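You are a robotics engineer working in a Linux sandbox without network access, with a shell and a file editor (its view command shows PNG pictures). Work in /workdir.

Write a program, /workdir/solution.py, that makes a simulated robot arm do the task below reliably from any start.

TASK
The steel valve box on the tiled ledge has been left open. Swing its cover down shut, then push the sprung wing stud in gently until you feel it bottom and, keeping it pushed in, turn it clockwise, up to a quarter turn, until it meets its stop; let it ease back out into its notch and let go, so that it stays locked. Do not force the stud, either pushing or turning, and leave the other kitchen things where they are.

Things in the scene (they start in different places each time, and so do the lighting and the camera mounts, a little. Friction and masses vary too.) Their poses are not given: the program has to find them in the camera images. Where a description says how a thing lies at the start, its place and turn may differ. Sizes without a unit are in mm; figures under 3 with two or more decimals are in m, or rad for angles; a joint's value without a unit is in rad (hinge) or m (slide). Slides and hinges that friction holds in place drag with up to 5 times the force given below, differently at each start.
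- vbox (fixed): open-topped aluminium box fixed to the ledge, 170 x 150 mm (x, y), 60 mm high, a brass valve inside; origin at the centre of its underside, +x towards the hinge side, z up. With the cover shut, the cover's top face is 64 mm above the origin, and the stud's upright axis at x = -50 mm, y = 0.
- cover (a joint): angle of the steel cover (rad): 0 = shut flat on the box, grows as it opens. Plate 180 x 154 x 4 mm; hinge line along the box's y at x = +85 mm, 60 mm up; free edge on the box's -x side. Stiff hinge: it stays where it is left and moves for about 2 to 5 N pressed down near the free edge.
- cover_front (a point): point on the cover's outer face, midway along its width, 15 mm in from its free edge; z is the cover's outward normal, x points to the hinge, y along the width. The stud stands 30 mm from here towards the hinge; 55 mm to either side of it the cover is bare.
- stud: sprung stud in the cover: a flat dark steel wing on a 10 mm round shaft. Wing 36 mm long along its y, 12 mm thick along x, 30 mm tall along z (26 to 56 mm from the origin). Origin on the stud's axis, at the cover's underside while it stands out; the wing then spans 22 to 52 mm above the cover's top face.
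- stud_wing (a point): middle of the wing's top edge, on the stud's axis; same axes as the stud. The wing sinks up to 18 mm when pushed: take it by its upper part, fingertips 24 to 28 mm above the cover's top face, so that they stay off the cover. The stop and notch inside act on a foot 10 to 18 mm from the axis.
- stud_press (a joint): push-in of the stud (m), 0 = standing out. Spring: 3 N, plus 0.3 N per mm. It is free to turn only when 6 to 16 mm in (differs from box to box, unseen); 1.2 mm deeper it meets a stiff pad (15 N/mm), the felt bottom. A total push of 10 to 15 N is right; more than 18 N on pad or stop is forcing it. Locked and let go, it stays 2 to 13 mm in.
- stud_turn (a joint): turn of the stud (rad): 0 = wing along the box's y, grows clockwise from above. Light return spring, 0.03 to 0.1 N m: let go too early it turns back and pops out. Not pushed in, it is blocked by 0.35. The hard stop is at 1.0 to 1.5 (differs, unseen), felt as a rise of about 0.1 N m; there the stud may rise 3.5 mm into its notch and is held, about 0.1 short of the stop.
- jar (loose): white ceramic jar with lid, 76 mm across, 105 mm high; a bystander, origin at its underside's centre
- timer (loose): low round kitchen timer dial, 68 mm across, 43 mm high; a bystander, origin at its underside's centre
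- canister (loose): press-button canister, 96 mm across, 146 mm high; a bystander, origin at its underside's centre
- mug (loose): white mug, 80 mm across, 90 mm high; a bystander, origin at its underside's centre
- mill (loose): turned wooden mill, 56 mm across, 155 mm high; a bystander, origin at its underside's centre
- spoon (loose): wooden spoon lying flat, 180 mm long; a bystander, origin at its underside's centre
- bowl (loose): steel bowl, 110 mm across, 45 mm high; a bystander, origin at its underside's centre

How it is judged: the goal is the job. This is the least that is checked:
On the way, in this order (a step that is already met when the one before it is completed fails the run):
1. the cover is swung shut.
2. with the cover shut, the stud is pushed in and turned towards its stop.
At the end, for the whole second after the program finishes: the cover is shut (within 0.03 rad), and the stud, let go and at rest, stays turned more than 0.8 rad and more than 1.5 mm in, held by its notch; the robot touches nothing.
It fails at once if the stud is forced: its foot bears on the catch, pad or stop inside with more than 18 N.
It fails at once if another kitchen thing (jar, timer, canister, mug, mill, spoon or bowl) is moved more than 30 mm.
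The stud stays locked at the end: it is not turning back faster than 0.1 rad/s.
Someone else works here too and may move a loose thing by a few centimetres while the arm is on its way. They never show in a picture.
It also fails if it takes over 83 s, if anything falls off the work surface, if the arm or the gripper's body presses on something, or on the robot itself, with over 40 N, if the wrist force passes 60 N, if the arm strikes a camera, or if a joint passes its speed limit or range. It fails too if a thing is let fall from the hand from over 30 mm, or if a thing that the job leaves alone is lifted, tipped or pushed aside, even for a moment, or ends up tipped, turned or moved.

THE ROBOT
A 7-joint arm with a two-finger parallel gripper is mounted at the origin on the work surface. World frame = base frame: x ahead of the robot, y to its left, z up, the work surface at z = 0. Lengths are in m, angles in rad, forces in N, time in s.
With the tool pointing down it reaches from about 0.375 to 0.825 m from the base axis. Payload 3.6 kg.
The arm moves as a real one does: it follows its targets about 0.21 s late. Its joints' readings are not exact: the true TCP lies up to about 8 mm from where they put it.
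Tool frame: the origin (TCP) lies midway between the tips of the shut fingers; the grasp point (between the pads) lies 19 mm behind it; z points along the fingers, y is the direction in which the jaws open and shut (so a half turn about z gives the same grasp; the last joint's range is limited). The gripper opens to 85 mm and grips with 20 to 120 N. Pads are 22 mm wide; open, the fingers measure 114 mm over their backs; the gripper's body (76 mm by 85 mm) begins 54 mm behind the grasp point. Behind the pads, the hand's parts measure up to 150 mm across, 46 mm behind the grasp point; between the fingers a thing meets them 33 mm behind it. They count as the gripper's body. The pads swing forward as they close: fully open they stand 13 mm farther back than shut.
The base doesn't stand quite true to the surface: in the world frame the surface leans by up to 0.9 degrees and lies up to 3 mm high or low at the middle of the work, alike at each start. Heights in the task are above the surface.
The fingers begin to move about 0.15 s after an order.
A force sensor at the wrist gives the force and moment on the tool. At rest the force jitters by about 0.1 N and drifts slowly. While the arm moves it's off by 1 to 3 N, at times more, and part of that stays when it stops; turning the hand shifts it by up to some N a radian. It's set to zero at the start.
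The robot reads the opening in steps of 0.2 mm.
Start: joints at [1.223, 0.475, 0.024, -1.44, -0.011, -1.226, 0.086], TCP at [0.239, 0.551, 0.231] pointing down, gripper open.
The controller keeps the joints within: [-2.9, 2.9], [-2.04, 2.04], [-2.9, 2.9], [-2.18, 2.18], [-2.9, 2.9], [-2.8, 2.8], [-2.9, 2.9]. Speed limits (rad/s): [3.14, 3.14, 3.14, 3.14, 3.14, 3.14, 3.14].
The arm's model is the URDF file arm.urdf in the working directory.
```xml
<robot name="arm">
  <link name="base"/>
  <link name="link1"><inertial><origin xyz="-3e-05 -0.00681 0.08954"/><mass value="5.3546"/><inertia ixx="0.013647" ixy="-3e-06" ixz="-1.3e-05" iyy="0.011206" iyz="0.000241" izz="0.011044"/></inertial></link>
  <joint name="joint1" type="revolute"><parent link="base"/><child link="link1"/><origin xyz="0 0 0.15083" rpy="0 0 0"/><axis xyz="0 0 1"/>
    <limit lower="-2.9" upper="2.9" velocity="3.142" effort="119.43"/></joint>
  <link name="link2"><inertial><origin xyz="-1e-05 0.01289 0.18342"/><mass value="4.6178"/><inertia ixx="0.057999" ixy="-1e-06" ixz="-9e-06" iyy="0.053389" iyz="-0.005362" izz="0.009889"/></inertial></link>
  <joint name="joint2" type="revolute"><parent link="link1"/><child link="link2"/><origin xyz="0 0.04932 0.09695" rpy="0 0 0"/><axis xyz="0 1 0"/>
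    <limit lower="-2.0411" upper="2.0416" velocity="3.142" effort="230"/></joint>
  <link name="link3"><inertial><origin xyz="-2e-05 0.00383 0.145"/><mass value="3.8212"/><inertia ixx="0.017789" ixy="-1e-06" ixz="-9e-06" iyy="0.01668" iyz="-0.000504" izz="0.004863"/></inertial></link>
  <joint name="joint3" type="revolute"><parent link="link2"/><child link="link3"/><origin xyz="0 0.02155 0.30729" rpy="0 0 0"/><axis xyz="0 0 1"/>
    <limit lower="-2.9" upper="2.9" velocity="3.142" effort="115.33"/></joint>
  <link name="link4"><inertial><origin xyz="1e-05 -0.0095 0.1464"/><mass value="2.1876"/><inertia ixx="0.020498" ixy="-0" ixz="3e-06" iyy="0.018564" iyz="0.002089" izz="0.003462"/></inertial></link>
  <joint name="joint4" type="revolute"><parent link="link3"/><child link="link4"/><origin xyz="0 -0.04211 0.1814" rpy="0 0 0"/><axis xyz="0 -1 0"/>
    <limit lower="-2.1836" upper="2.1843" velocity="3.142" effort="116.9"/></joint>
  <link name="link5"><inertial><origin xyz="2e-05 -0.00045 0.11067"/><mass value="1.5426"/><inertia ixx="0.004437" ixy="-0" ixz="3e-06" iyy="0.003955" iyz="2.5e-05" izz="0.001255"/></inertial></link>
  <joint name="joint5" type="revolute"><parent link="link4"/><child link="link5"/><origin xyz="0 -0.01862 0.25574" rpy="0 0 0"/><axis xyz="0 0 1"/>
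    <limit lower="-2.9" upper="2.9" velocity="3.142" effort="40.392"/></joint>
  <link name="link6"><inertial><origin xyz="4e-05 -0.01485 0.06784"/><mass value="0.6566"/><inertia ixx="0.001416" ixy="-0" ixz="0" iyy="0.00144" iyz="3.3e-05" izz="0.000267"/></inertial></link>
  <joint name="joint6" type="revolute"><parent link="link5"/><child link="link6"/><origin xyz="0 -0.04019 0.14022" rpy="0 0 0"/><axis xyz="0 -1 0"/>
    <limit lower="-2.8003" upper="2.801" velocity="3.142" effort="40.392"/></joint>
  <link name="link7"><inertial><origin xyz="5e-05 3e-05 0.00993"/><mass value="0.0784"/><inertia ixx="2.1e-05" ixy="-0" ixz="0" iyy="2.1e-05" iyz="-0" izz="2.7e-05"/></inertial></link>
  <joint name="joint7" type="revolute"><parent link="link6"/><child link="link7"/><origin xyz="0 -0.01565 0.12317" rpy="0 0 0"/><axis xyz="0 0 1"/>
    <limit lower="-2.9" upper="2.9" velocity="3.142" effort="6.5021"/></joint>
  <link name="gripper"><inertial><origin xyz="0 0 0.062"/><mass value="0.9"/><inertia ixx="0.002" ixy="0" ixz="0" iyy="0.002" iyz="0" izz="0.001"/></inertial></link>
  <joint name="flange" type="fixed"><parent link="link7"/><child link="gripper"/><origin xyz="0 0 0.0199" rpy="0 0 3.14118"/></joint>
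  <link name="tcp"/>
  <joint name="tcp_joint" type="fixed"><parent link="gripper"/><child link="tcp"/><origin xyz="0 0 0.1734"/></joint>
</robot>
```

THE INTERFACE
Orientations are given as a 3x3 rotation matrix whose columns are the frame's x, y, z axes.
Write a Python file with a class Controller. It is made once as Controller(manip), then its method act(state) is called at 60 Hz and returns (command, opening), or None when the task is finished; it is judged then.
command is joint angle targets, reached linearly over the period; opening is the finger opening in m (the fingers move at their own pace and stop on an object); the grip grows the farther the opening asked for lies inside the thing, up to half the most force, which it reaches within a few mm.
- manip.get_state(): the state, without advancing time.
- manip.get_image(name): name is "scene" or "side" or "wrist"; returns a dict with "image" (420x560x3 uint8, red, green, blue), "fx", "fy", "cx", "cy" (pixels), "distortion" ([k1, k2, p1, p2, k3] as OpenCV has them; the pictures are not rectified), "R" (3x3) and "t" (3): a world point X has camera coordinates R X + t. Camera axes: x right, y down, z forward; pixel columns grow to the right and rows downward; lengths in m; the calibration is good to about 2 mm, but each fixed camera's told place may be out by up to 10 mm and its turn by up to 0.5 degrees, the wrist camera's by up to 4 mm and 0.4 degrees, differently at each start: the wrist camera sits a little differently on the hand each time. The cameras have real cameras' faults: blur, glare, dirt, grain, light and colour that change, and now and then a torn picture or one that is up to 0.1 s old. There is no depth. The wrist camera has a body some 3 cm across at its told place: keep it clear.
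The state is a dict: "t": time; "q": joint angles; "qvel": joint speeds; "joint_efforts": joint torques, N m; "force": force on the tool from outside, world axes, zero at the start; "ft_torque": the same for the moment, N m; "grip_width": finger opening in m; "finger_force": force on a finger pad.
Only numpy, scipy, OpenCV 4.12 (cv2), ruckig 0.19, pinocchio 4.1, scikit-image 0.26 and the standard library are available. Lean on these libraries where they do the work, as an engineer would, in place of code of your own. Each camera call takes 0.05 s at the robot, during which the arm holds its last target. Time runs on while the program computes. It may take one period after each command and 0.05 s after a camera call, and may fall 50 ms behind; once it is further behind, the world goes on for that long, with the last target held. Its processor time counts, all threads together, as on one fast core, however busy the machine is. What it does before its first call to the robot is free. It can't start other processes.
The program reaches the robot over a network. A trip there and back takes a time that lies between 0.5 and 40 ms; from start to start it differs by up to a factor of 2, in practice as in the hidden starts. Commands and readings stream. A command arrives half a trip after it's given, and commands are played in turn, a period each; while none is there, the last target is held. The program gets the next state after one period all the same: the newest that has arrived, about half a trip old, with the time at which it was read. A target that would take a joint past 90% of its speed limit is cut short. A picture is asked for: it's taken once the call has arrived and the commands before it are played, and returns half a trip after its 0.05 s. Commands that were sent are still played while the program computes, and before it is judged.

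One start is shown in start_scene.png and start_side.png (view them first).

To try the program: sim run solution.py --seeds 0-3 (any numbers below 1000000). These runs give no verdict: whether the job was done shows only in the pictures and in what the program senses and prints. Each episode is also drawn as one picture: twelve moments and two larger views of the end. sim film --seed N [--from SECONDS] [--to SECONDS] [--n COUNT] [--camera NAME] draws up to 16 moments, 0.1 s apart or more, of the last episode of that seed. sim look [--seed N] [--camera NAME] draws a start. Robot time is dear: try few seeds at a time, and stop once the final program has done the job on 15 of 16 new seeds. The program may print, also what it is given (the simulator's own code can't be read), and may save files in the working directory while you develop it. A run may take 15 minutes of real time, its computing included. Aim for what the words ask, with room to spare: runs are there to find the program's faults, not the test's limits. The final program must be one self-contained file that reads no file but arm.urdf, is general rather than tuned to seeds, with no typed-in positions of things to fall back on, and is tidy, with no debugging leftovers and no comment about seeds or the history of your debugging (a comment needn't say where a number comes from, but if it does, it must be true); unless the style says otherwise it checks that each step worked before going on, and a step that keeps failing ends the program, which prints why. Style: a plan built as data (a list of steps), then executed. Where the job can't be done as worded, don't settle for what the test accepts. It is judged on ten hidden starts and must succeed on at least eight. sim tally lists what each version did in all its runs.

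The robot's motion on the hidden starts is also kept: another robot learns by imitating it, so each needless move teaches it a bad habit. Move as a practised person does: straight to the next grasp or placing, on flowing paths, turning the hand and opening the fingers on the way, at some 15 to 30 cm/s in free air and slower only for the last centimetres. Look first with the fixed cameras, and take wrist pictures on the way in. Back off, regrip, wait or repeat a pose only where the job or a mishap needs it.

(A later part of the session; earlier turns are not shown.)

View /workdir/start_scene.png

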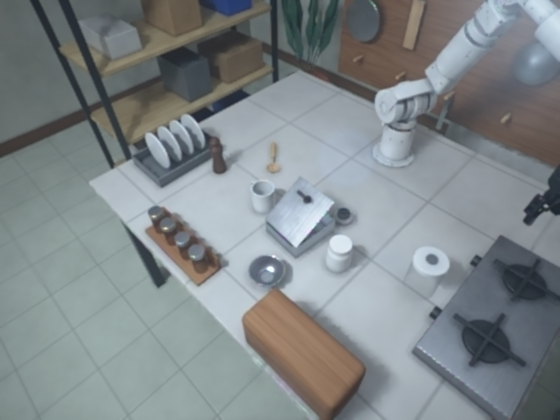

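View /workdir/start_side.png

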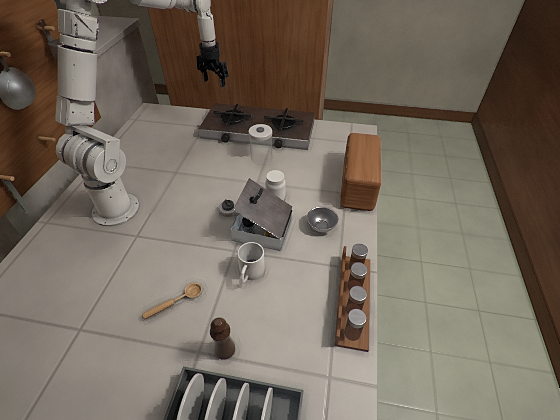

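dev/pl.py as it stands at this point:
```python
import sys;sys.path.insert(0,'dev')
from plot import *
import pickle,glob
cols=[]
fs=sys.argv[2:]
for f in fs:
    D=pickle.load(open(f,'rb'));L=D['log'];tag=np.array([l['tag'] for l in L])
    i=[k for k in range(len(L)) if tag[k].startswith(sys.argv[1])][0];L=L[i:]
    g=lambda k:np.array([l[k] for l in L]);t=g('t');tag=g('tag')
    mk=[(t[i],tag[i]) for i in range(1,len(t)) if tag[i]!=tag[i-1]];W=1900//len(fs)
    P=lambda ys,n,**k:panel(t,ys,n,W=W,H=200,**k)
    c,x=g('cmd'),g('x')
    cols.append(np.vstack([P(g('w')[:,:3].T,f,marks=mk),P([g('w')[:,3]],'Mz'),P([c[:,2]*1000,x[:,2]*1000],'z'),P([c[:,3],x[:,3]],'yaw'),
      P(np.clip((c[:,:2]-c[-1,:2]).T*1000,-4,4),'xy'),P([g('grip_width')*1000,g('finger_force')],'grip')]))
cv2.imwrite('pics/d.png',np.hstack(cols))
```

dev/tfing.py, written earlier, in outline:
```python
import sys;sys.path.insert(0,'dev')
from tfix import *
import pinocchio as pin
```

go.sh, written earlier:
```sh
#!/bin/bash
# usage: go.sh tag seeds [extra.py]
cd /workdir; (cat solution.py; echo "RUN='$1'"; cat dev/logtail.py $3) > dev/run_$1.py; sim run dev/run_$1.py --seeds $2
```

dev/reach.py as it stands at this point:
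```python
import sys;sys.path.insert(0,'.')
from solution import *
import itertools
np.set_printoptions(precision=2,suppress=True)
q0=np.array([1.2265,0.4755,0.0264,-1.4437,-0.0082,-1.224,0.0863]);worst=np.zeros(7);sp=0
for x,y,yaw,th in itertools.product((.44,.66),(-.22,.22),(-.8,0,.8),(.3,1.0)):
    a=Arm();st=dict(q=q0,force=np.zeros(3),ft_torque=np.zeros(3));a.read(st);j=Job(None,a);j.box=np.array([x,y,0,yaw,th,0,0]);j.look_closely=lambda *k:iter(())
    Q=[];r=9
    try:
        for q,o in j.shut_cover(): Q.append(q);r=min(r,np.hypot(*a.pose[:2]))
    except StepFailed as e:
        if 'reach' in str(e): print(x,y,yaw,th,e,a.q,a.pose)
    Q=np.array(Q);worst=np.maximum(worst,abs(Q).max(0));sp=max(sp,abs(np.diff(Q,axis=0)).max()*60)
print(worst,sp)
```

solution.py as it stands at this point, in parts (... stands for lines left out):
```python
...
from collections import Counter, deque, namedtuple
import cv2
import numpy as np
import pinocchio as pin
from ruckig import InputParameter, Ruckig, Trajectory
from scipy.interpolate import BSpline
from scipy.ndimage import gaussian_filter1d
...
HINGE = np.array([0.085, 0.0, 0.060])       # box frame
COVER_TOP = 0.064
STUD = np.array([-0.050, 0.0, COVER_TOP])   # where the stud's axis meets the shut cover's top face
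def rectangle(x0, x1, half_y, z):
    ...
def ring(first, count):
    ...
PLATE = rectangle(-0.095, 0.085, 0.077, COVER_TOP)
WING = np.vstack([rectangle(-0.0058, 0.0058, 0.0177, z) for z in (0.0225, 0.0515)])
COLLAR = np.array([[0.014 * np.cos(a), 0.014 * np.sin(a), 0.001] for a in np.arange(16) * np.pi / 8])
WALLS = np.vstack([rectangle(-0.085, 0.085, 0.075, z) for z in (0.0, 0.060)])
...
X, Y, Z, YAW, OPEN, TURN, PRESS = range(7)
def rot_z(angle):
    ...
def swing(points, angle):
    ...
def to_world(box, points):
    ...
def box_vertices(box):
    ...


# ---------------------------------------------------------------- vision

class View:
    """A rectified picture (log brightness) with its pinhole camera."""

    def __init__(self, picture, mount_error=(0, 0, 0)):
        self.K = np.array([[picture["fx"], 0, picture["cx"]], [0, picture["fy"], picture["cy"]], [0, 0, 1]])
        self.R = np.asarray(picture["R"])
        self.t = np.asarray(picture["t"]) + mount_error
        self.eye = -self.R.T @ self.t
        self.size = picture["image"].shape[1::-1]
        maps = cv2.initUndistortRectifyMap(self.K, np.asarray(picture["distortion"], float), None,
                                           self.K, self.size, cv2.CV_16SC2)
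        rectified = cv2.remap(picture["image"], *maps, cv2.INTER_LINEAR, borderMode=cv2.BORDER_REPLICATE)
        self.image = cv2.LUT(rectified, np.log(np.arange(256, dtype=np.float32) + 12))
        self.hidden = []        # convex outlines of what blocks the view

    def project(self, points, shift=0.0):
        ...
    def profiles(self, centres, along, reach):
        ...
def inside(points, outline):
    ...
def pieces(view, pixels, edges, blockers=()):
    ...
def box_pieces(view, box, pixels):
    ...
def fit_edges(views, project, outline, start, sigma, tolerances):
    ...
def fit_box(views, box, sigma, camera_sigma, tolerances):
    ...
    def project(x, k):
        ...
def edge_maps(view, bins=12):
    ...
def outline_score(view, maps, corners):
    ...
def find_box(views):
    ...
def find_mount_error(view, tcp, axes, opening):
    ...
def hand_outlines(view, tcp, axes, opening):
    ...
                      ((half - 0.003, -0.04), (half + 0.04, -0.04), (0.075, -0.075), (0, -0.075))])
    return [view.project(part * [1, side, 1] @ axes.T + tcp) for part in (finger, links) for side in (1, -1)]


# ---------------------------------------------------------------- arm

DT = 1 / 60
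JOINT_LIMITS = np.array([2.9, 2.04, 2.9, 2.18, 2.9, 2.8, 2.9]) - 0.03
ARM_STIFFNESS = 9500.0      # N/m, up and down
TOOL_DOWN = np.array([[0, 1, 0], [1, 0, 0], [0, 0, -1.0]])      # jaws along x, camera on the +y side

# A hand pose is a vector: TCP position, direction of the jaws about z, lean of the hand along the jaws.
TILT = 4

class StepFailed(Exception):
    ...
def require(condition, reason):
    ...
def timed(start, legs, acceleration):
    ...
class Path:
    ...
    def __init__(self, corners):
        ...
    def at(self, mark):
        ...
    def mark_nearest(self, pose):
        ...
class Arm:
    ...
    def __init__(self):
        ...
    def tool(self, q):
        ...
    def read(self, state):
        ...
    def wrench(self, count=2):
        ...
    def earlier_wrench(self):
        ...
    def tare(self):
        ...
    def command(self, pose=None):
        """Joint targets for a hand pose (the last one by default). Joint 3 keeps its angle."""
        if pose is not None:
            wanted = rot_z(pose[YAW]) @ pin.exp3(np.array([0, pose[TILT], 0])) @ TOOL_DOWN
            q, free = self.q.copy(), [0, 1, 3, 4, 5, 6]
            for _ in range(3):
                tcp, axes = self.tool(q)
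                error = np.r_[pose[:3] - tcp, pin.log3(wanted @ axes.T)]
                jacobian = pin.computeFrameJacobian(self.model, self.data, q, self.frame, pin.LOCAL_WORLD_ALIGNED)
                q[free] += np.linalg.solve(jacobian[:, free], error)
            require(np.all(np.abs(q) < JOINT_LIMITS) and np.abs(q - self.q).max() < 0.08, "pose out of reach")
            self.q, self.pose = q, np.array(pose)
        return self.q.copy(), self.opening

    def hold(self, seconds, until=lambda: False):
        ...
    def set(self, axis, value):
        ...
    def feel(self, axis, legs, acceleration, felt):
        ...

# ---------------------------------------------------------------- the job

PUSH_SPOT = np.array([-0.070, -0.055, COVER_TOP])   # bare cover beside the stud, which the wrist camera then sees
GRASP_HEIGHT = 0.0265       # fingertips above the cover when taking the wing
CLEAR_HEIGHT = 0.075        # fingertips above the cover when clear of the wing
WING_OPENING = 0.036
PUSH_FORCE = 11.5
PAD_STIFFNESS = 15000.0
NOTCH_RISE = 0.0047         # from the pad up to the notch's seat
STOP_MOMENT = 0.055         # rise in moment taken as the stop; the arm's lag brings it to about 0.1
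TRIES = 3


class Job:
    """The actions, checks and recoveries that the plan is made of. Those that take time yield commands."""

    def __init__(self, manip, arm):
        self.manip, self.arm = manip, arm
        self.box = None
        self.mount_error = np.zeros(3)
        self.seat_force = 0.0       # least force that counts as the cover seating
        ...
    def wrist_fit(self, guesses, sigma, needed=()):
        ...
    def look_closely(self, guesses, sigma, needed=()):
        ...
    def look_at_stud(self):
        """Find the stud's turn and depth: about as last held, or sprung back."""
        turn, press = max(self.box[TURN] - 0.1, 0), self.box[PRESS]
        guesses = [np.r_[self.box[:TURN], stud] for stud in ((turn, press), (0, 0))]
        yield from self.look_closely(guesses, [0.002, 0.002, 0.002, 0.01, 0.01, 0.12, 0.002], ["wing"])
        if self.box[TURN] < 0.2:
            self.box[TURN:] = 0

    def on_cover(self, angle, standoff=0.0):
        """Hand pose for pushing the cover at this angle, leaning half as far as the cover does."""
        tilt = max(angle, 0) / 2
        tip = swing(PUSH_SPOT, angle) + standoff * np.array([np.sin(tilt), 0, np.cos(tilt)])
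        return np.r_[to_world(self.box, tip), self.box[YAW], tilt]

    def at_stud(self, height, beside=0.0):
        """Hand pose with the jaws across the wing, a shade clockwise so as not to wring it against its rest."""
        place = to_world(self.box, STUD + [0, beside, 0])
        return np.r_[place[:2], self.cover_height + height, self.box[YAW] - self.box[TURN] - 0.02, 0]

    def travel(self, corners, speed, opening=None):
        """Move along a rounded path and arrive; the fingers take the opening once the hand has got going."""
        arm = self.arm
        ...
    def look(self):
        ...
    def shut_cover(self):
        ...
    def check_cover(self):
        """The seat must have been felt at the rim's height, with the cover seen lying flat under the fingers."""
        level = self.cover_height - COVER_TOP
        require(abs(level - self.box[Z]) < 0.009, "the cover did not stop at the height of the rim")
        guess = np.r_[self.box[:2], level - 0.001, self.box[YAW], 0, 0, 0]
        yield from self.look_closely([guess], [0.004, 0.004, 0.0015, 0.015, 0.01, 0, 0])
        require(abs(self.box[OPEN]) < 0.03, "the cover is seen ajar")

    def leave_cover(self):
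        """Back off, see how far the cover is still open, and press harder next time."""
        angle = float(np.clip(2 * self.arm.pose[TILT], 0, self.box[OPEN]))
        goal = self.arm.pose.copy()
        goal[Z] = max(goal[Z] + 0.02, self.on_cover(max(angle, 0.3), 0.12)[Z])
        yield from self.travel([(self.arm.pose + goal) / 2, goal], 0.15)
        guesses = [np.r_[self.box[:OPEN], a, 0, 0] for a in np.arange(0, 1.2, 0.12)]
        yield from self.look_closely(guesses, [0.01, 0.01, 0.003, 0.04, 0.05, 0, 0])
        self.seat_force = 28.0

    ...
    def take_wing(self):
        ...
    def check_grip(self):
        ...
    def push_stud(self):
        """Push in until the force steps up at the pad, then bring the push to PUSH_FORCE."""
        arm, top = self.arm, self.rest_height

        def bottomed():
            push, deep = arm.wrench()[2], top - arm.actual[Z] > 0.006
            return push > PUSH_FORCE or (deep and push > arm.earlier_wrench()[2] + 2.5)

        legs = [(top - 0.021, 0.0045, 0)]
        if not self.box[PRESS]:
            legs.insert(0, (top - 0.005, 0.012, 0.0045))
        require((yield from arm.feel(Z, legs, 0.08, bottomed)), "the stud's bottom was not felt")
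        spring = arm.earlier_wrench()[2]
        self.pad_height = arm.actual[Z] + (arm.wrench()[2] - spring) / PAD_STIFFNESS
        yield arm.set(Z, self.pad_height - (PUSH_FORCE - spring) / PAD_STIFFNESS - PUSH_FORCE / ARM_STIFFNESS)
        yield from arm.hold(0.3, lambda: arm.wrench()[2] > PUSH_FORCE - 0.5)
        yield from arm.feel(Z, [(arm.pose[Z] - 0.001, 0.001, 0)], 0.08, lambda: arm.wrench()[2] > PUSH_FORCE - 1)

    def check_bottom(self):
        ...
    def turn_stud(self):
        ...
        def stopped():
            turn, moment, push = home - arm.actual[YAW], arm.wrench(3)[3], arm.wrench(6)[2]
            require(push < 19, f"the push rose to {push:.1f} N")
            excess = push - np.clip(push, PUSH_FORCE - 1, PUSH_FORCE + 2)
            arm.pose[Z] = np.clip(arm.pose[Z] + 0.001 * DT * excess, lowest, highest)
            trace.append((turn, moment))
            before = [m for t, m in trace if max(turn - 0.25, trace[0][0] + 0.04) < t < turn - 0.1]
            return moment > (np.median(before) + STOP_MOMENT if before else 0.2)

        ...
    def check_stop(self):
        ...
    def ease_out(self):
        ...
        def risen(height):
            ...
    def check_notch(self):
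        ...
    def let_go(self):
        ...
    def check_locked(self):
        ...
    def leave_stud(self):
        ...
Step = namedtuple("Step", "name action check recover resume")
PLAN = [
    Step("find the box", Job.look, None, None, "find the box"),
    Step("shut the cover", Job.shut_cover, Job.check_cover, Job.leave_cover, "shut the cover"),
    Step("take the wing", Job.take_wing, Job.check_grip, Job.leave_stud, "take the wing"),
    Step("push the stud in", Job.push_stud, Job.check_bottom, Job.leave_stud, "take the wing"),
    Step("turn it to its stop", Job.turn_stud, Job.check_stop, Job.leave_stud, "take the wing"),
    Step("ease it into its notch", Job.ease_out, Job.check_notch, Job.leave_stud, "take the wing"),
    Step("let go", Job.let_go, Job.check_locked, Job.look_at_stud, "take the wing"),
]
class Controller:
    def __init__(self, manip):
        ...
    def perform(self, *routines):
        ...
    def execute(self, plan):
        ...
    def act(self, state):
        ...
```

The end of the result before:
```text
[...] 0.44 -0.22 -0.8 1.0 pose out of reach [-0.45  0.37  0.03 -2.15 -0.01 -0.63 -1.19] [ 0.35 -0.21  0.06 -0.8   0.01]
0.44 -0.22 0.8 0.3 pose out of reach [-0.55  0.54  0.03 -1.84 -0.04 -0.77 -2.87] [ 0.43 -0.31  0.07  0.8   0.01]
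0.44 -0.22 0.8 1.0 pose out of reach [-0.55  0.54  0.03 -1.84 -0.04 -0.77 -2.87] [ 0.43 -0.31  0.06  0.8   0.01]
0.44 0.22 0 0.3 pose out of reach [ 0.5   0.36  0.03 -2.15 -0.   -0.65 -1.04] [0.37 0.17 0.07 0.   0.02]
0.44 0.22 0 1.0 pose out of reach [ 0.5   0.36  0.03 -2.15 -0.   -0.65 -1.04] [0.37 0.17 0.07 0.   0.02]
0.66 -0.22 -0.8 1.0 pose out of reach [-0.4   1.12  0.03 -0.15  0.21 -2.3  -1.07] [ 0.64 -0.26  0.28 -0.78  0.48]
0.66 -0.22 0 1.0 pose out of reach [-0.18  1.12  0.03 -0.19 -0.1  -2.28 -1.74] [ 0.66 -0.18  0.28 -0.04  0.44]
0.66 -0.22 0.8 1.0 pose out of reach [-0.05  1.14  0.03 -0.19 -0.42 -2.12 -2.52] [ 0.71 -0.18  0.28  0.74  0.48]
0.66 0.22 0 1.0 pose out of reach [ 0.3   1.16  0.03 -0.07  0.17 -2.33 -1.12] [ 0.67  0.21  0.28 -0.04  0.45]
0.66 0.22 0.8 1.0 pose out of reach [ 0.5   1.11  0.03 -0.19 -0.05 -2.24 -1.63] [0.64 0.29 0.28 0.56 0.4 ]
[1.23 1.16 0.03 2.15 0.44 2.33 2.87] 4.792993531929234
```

```bash
cd /workdir; python3 - <<'E'
s=open('solution.py').read()
a=s.index('    def on_cover');b=s.index('    def at_stud')
s=s[:a]+'''    def on_cover(self, angle, standoff=0.0):
        """Hand pose for pushing the cover at this angle, leaning half as far as it does where the reach allows."""
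        spot = swing(PUSH_SPOT, angle)
        radius = np.linalg.norm(to_world(self.box, spot)[:2])
        tilt = np.clip(angle / 2, max((0.42 - radius) / 0.25, 0), max((0.74 - radius) / 0.42, 0))
        tip = spot + standoff * np.array([np.sin(tilt), 0, np.cos(tilt)])
        return np.r_[to_world(self.box, tip), self.box[YAW], tilt]

'''+s[b:]
s=s.replace('''        angle = float(np.clip(2 * self.arm.pose[TILT], 0, self.box[OPEN]))
''','').replace("self.on_cover(max(angle, 0.3), 0.12)","self.on_cover(max(self.box[OPEN], 0.3), 0.12)")
s=s.replace("2.8, 2.9]) - 0.03","2.8, 2.9]) - 0.005").replace(".max() < 0.08",".max() < 0.045")
open('solution.py','w').write(s)
r=open('dev/reach.py').read()
r=r.replace("for x,y,yaw,th in itertools.product((.44,.66),(-.22,.22),(-.8,0,.8),(.3,1.0)):","for R,b,yaw,th in itertools.product((.465,.68),(-.4,0,.4),(-.8,0,.6),(.3,1.05)):\n    x,y,yaw=R*np.cos(b),R*np.sin(b),yaw+b")
r=r.replace("    Q=np.array(Q)","""    j.cover_height=.066;a.command(a.pose);a.pose[2]=.065;a.actual=a.pose.copy()
    try:
        a.q=Q[-120];a.pose=j.on_cover(0)
        for k in np.linspace(.004,0,5): a.q=Q[min(range(len(Q)),key=lambda i:abs(a.tool(Q[i])[0][2]-.064))] if k==.004 else a.q
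        a.state['grip_width']=0
        for q,o in j.take_wing(): pass
        for z in np.linspace(a.pose[2],.072,20): a.set(2,z)
    except StepFailed as e: print('wing',x,y,yaw,e,a.q)
    Q=np.array(Q)""")
open('dev/reach.py','w').write(r)
E
python3 dev/reach.py
```

```text
[1.23 0.78 0.03 2.13 0.28 1.86 2.24] 1.4089952172351805
```

```bash
cd /workdir; cat > dev/summ.py <<'E'
import sys;sys.path.insert(0,'.')
import pickle,numpy as np
from solution import rot_z,to_world,STUD
np.set_printoptions(precision=2,suppress=True,linewidth=220)
for f in sys.argv[1:]:
    D=pickle.load(open(f,'rb'));L=D['log'];I=D['info'];g=lambda k,n:np.array([l[k] for l in L if l['tag'].startswith(n)])
    try:
        w=g('w','turn');x=g('x','turn');b=I['box'];d=(x[-1,:3]-x[0,:3])@rot_z(b[3]);a=x[-1,3]-x[0,3];e=np.linalg.solve((np.eye(3)-rot_z(a))[:2,:2],d[:2])
        tu=x[0,3]-x[:,3];base=np.median(w[(tu<tu[-1]-.12)&(tu>tu[-1]-.27),3]);we=g('w','ease');wl=g('w','let');ws=g('w','shut');xs=g('x','shut')
        drag=np.median(ws[-60:-15,2]);ts=g('t','shut')
        print(f[5:],'T%.1f'%L[-1]['t'],'drag %.1f peak %.0f'%(drag,max(np.linalg.norm(ws[:,:3],axis=1).max(),g('w','take')[:,2].max())),'zc %.1f gl %.1f'%(I['cover_height']*1e3-64,D['fits'][0][0][2]*1e3),
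          'depth %.1f'%((I['rest_height']-I['pad_height'])*1e3),'push %.1f..%.1f'%(w[:,2].min(),max(w[:,2].max(),we[:,2].max())),'lat %.0f'%np.linalg.norm(w[:,:2],axis=1).max(),'e',e*1e3,
          'stop %.2f rise %.3f'%(tu.max(),max(w[:,3].max(),we[:20,3].max())-base),'pull %.1f'%min(we[:,2].min(),wl[:40,2].min()),'up %.1f'%((g('x','let')[20,2]-I['pad_height'])*1e3),'end %.2f %.1f'%(b[5],b[6]*1e3))
    except Exception as ex: print(f,'incomplete',ex)
E
dev/go.sh c 4-9; python3 dev/summ.py data/c_*;python3 dev/pl.py shut $(ls data/c_* | head -3)
```

View /workdir/pics/d.png

```text
seed 4: ran (19.42 s, 0.38 s of it while the program computed)
  peaks (forces smoothed over 0.04 s; joint_speed as a share of its limit): {'wrist_N': 15.8, 'joint_speed': 0.23}
  printed:
    Done: the cover is shut and the stud is locked at 1.16 rad.
    data/c_188858.pkl
      fit [ 0.5596  0.1045 -0.0039 -0.0726  0.5475  0.      0.    ] [0.92 0.66 0.89 0.  ] 0.042
      fit [ 0.5593  0.1071  0.0024 -0.0732  0.0022  0.      0.    ] [0.68 0.7  0.89 0.  ] 0.02
      fit [ 0.559   0.107   0.0008 -0.0676  0.0019  1.1626  0.0112] [0.8  0.78 0.87 0.  ] 0.016
      fit [ 0.5591  0.1071  0.0007 -0.0689  0.0014  0.0115 -0.    ] [0.8  0.22 0.88 0.  ] 0.02
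seed 5: ran (20.98 s, 0.29 s of it while the program computed)
  peaks (forces smoothed over 0.04 s; joint_speed as a share of its limit): {'wrist_N': 19.2, 'joint_speed': 0.24}
  printed:
    Done: the cover is shut and the stud is locked at 1.25 rad.
    data/c_188911.pkl
      fit [ 0.5593  0.1265 -0.0015 -0.1236  0.7883  0.      0.    ] [0.88 0.76 0.77 0.  ] 0.023
      fit [ 0.5599  0.1283  0.0024 -0.1255  0.0047  0.      0.    ] [0.92 0.69 0.95 0.  ] 0.029
      fit [ 0.5601  0.1278  0.0019 -0.1247  0.0051  1.2494  0.0129] [0.94 0.74 0.97 0.  ] 0.013
      fit [ 0.5604  0.1278  0.0017 -0.1268  0.0069  0.0569  0.0003] [0.95 0.22 0.93 0.  ] 0.016
seed 6: ran (19.06 s, 0.42 s of it while the program computed)
  peaks (forces smoothed over 0.04 s; joint_speed as a share of its limit): {'wrist_N': 15.68, 'joint_speed': 0.23}
  printed:
    Done: the cover is shut and the stud is locked at 1.19 rad.
    data/c_188827.pkl
      fit [ 0.5827  0.0925 -0.0015 -0.0414  0.4456  0.      0.    ] [0.74 0.67 0.81 0.  ] 0.025
      fit [ 0.5815  0.0944  0.0021 -0.0362  0.0071  0.      0.    ] [0.88 0.75 0.93 0.  ] 0.013
      fit [ 0.5815  0.0949  0.0015 -0.0286  0.008   1.1942  0.0089] [0.77 0.76 0.99 0.  ] 0.026
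      fit [ 0.5815  0.0952  0.0014 -0.0354  0.0084 -0.0491  0.0001] [0.84 0.31 0.86 0.  ] 0.028
seed 7: ran (18.88 s, 0.36 s of it while the program computed)
  peaks (forces smoothed over 0.04 s; joint_speed as a share of its limit): {'wrist_N': 19.69, 'joint_speed': 0.29}
  printed:
    Done: the cover is shut and the stud is locked at 1.16 rad.
    data/c_188897.pkl
      fit [ 0.5102  0.019  -0.0003 -0.6034  0.6898  0.      0.    ] [0.37 0.66 0.85 0.  ] 0.022
      fit [ 0.5116  0.0205  0.003  -0.5993 -0.0011  0.      0.    ] [0.85 0.78 0.73 0.  ] 0.022
      fit [ 0.5112  0.02    0.0025 -0.5973 -0.0031  1.1615  0.0085] [0.81 0.73 0.92 0.  ] 0.023
      fit [ 0.5113  0.02    0.0026 -0.5982 -0.0031 -0.0684 -0.0009] [0.81 0.18 0.97 0.  ] 0.028
seed 8: ran (18.97 s, 0.2 s of it while the program computed)
  peaks (forces smoothed over 0.04 s; joint_speed as a share of its limit): {'wrist_N': 17.37, 'joint_speed': 0.32}
  printed:
    Done: the cover is shut and the stud is locked at 1.18 rad.
    data/c_189447.pkl
      fit [ 0.5272  0.1494 -0.0023  0.579   0.6758  0.      0.    ] [0.98 0.64 0.69 0.  ] 0.022
      fit [ 0.5269  0.1524  0.0033  0.5816 -0.0007  0.      0.    ] [0.93 0.71 0.87 0.  ] 0.022
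      fit [ 0.5264  0.1519  0.0027  0.5794 -0.001   1.1768  0.009 ] [0.9  0.75 0.98 0.  ] 0.024
      fit [ 0.5264  0.152   0.0027  0.5792 -0.0013 -0.0199 -0.0004] [0.9  0.22 0.96 0.  ] 0.028
seed 9: ran (21.14 s, 0.17 s of it while the program computed)
  peaks (forces smoothed over 0.04 s; joint_speed as a share of its limit): {'wrist_N': 17.03, 'joint_speed': 0.21}
  printed:
    Done: the cover is shut and the stud is locked at 1.08 rad.
    data/c_189480.pkl
      fit [ 0.54   -0.158  -0.003  -0.3465  0.8111  0.      0.    ] [0.82 0.63 0.88 0.  ] 0.024
      fit [ 0.5399 -0.1571  0.0003 -0.3423  0.0063  0.      0.    ] [0.83 0.74 0.98 0.  ] 0.026
      fit [ 0.5403 -0.1575 -0.001  -0.3446  0.0063  1.0826  0.0118] [0.83 0.73 0.96 0.  ] 0.023
      fit [ 0.5404 -0.1574 -0.0011 -0.3457  0.0064 -0.0277 -0.0004] [0.84 0.24 0.96 0.  ] 0.024
seed 4 drawn, picture: /workdir/pics/film_39_4.png
seed 5 drawn, picture: /workdir/pics/film_39_5.png
seed 6 drawn, picture: /workdir/pics/film_39_6.png
seed 7 drawn, picture: /workdir/pics/film_39_7.png
seed 8 drawn, picture: /workdir/pics/film_39_8.png
seed 9 drawn, picture: /workdir/pics/film_39_9.png
6 run
c_188827.pkl T17.6 drag 4.1 peak 17 zc 3.4 gl -1.5 depth 13.1 push 11.7..14.2 lat 8 e [-0.   -0.09] stop 1.28 rise 0.074 pull -0.4 up 4.6 end 1.19 8.9
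c_188858.pkl T18.0 drag 3.8 peak 17 zc 3.9 gl -3.9 depth 15.3 push 11.6..14.3 lat 8 e [-0.01 -0.21] stop 1.26 rise 0.089 pull 0.3 up 4.7 end 1.16 11.2
c_188897.pkl T17.5 drag 3.7 peak 20 zc 4.0 gl -0.3 depth 12.4 push 11.8..15.2 lat 6 e [-0.08 -0.74] stop 1.26 rise 0.089 pull -0.1 up 4.7 end 1.16 8.5
c_188911.pkl T19.6 drag 3.9 peak 21 zc 4.1 gl -1.5 depth 17.3 push 10.0..12.2 lat 8 e [-0.03 -0.23] stop 1.36 rise 0.094 pull -0.3 up 4.7 end 1.25 12.9
c_189447.pkl T17.6 drag 3.7 peak 18 zc 3.8 gl -2.3 depth 13.0 push 11.7..15.9 lat 10 e [0.11 0.77] stop 1.30 rise 0.082 pull -0.4 up 4.6 end 1.18 9.0
c_189480.pkl T19.8 drag 3.4 peak 16 zc 1.5 gl -3.0 depth 16.6 push 11.6..14.7 lat 7 e [-0.05 -0.11] stop 1.18 rise 0.085 pull -0.1 up 4.6 end 1.08 11.8
```

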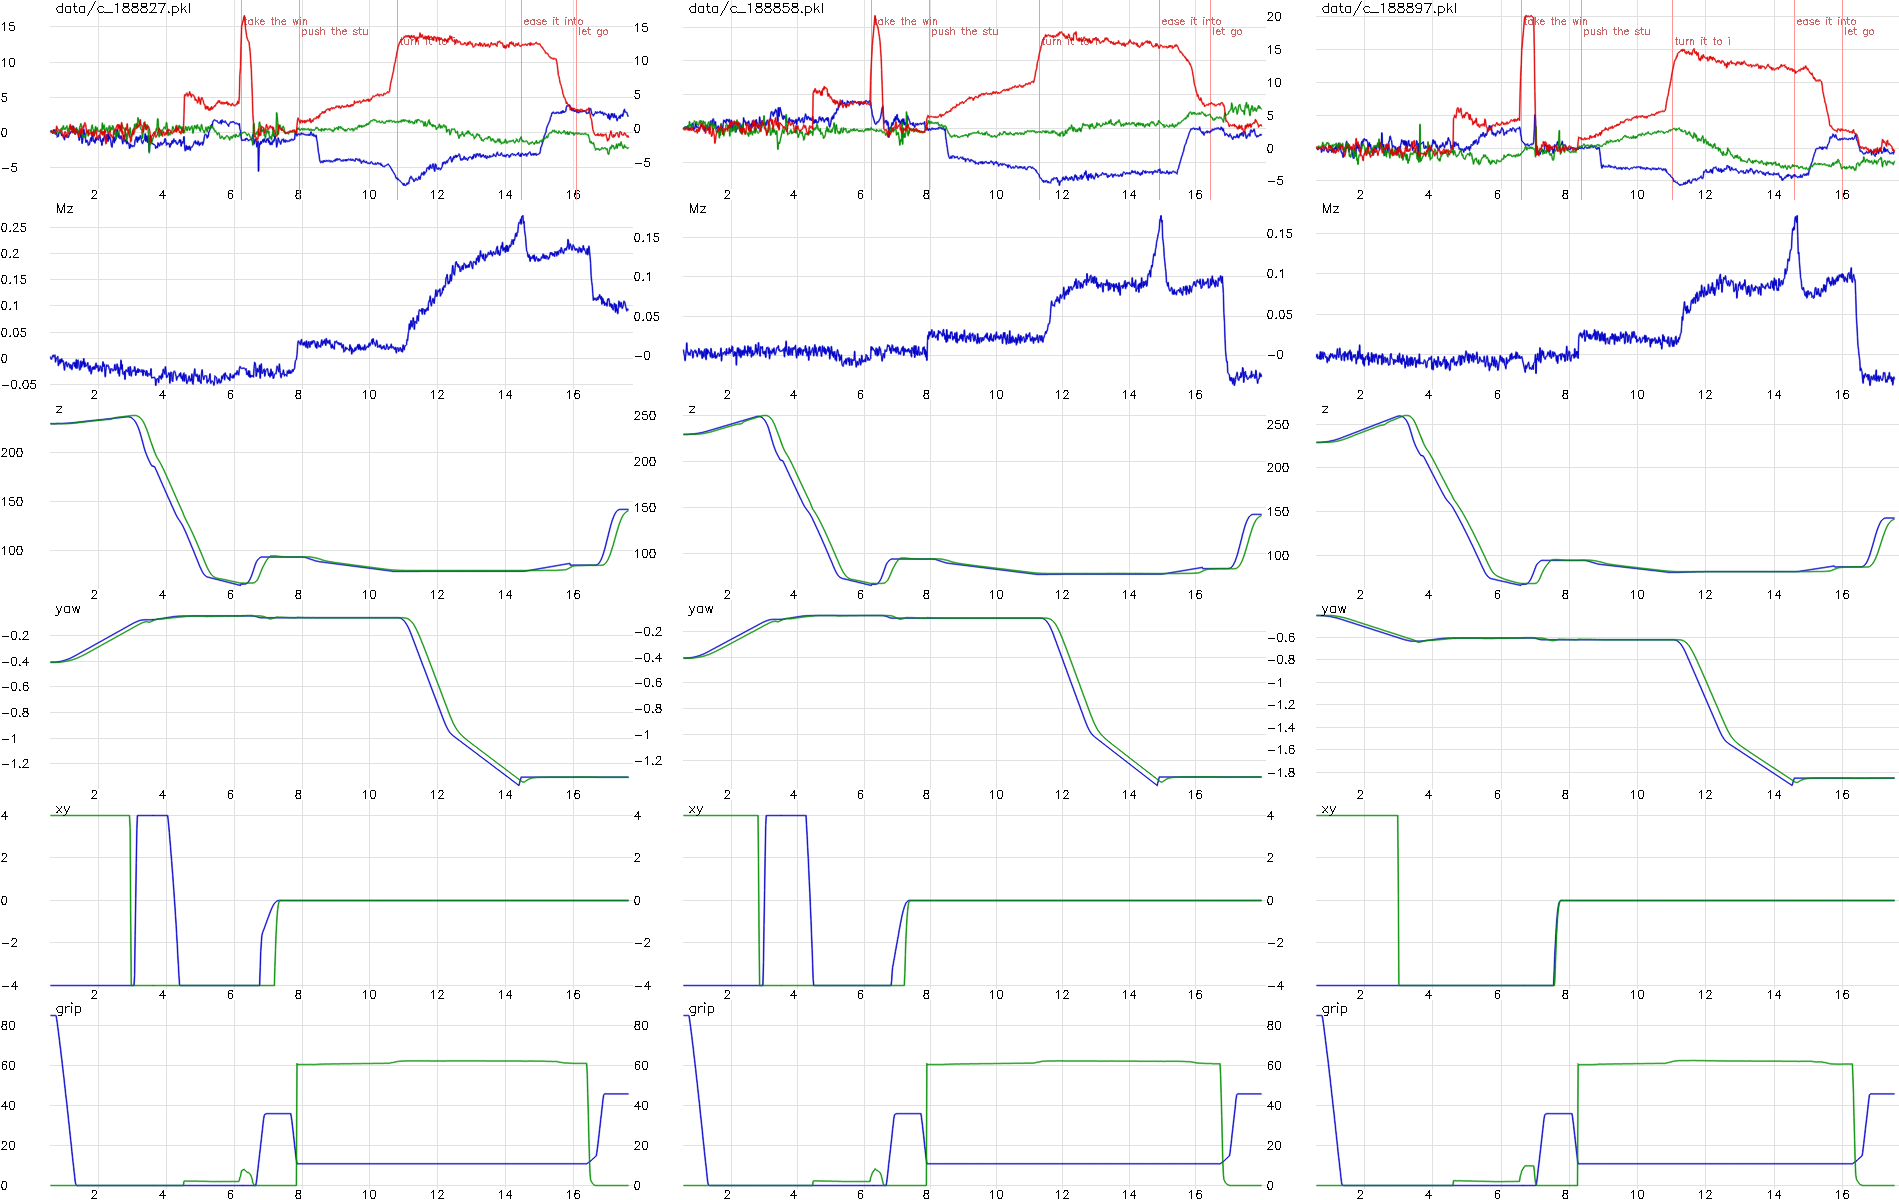

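```bash
cd /workdir; python3 - <<'E'
s=open('solution.py').read()
s=s.replace('''        yield arm.set(Z, self.pad_height - (PUSH_FORCE - spring) / PAD_STIFFNESS - PUSH_FORCE / ARM_STIFFNESS)
''','''        yield arm.set(Z, self.pad_height - (PUSH_FORCE - spring) * (1 / PAD_STIFFNESS + 1 / ARM_STIFFNESS))
''').replace("arm.wrench()[2] > PUSH_FORCE - 1)","arm.wrench()[2] > PUSH_FORCE - 0.5)").replace("PUSH_FORCE = 11.5","PUSH_FORCE = 12.0")
s=s.replace("PUSH_FORCE - 1, PUSH_FORCE + 2)","PUSH_FORCE - 1, PUSH_FORCE + 1.5)")
s=s.replace('''            before = [m for t, m in trace if max(turn - 0.25, trace[0][0] + 0.04) < t < turn - 0.1]
            return moment > (np.median(before) + STOP_MOMENT if before else 0.2)
''','''            return moment > free_moment(np.array(trace)) + STOP_MOMENT
''')
s=s.replace('''class Job:
''','''def free_moment(trace):
    """The moment to expect of a freely turning stud, from the (turn, moment) readings so far.

    The return spring and the sensor's drift both grow with the turn, so the trend is carried forward.
    """
    turn = trace[-1, 0]
    past = trace[(trace[:, 0] > trace[0, 0] + 0.04) & (trace[:, 0] < turn - 0.1)]
    if len(past) < 3:
        return 0.14
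    slope = np.polyfit(*past.T, 1)[0] if np.ptp(past[:, 0]) > 0.25 else 0.1
    recent = past[past[:, 0] > past[:, 0].max() - 0.15]
    return np.median(recent[:, 1] + np.clip(slope, -0.05, 0.15) * (turn - recent[:, 0]))


class Job:
''')
s=s.replace("STOP_MOMENT = 0.055 ","STOP_MOMENT = 0.05  ")
s=s.replace('''require(abs(level - self.box[Z]) < 0.009, "the cover did not stop at the height of the rim")''','''require(level < self.box[Z] + 0.010, "the cover stopped above the rim")''')
open('solution.py','w').write(s)
E
cat > dev/tmom.py <<'E'
import sys;sys.path.insert(0,'.')
from solution import *
import pickle,glob
for f in sorted(glob.glob('data/[bc]_*')):
    L=[l for l in pickle.load(open(f,'rb'))['log'] if l['tag'].startswith('turn')]
    tu=np.array([L[0]['x'][3]-l['x'][3] for l in L]);m=np.convolve([l['w'][3] for l in L],np.ones(3)/3)[:len(L)];tr=np.c_[tu,m];k=tu.argmax()
    ex=np.array([m[i]-free_moment(tr[:i+1]) for i in range(k+1)]);free=tu[:k+1]<tu[k]-.11
    print(f,'max free excess %.3f at %.2f'%(ex[free].max(),tu[ex[free].argmax()]),'final %.3f'%ex[-1],'trigger %.3f before end'%(tu[k]-tu[np.argmax(ex>.05)]))
E
python3 dev/tmom.py
cat > dev/stress.py <<'E'
import sys;sys.path.insert(0,'dev')
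from tfing import *
rng=np.random.default_rng(1)
def degrade(p,mode):
    im=p['image'].astype(np.float32)
    if mode=='glare': im=im*(330/np.median(im[60:250,200:450]))
    if mode=='dark': im=im*(22/np.median(im))+rng.normal(0,3,im.shape)
    if mode=='blur': im=cv2.GaussianBlur(im,(0,0),2.5 if p['name']=='wrist' else 1.3)+rng.normal(0,5,im.shape)
    return dict(p,image=np.clip(im,0,255).astype(np.uint8))
S={0:[.008,.008,.003,.03,.04,0,0],1:[.004,.004,.0015,.015,.01,0,0]}
for k in(0,1):
  for mode in('none','wide','wrong','glare','dark','blur'):
    R=[]
    for f in sorted(glob.glob('data/[bc]_*')):
        D=pickle.load(open(f,'rb'));p=[p for p in D['pics'] if p['tag'].startswith('shut')][k];b=D['fits'][k][0]
        v=View(degrade(p,mode),D['info']['mount_error']);v.hidden=hand_outlines(v,*fk(p['state']['q']),0)
        for i in range(8):
            g=b+rng.normal(size=7)*S[k]*(1.6 if mode=='wide' else 1)
            if mode=='wrong': a=rng.uniform(0,7);g[:2]+=np.array([np.cos(a),np.sin(a)])*rng.uniform(.025,.06)
            x,q=fit_box([v],g,S[k],0,(5.,2.5,1.5));R.append([np.linalg.norm((box_vertices(x)-box_vertices(b))[4:12].mean(0)[:2])*1e3,*sorted([q['plate'],q['wing'],q['collar']])])
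    R=np.array(R);ok=R[:,0]<(4,1.5)[k];acc=R[:,2]>.45
    print(k,mode.ljust(6),'right %d/%d'%(ok.sum(),len(R)),'accepted right',(ok&acc).sum(),'accepted wrong',R[~ok&acc,0].round(1),'2nd-best right min %.2f'%(R[ok,2].min() if ok.any() else 0),'wrong max %.2f'%(R[~ok,2].max() if (~ok).any() else 0))
E
OMP_NUM_THREADS=1 python3 dev/stress.py
```

```text
data/b_185535.pkl max free excess 0.010 at 0.19 final 0.082 trigger 0.021 before end
data/b_185591.pkl max free excess 0.001 at 0.28 final 0.090 trigger 0.029 before end
data/b_185605.pkl max free excess 0.002 at 1.21 final 0.091 trigger 0.027 before end
data/c_188827.pkl max free excess 0.021 at 0.87 final 0.038 trigger 1.275 before end
data/c_188858.pkl max free excess 0.002 at 0.44 final 0.066 trigger 0.013 before end
data/c_188897.pkl max free excess 0.008 at 0.66 final 0.069 trigger 0.010 before end
data/c_188911.pkl max free excess 0.007 at 0.17 final 0.070 trigger 0.016 before end
data/c_189447.pkl max free excess 0.005 at 0.65 final 0.077 trigger 0.016 before end
data/c_189480.pkl max free excess 0.007 at 0.53 final 0.060 trigger 0.007 before end
Traceback (most recent call last):
  File "/workdir/dev/stress.py", line 15, in <module>
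    D=pickle.load(open(f,'rb'));p=[p for p in D['pics'] if p['tag'].startswith('shut')][k];b=D['fits'][k][0]
                                  ~~~~~~~~~~~~~~~~~~~~~~~~~~~~~~~~~~~~~~~~~~~~~~~~~~~~~^^^
IndexError: list index out of range
```

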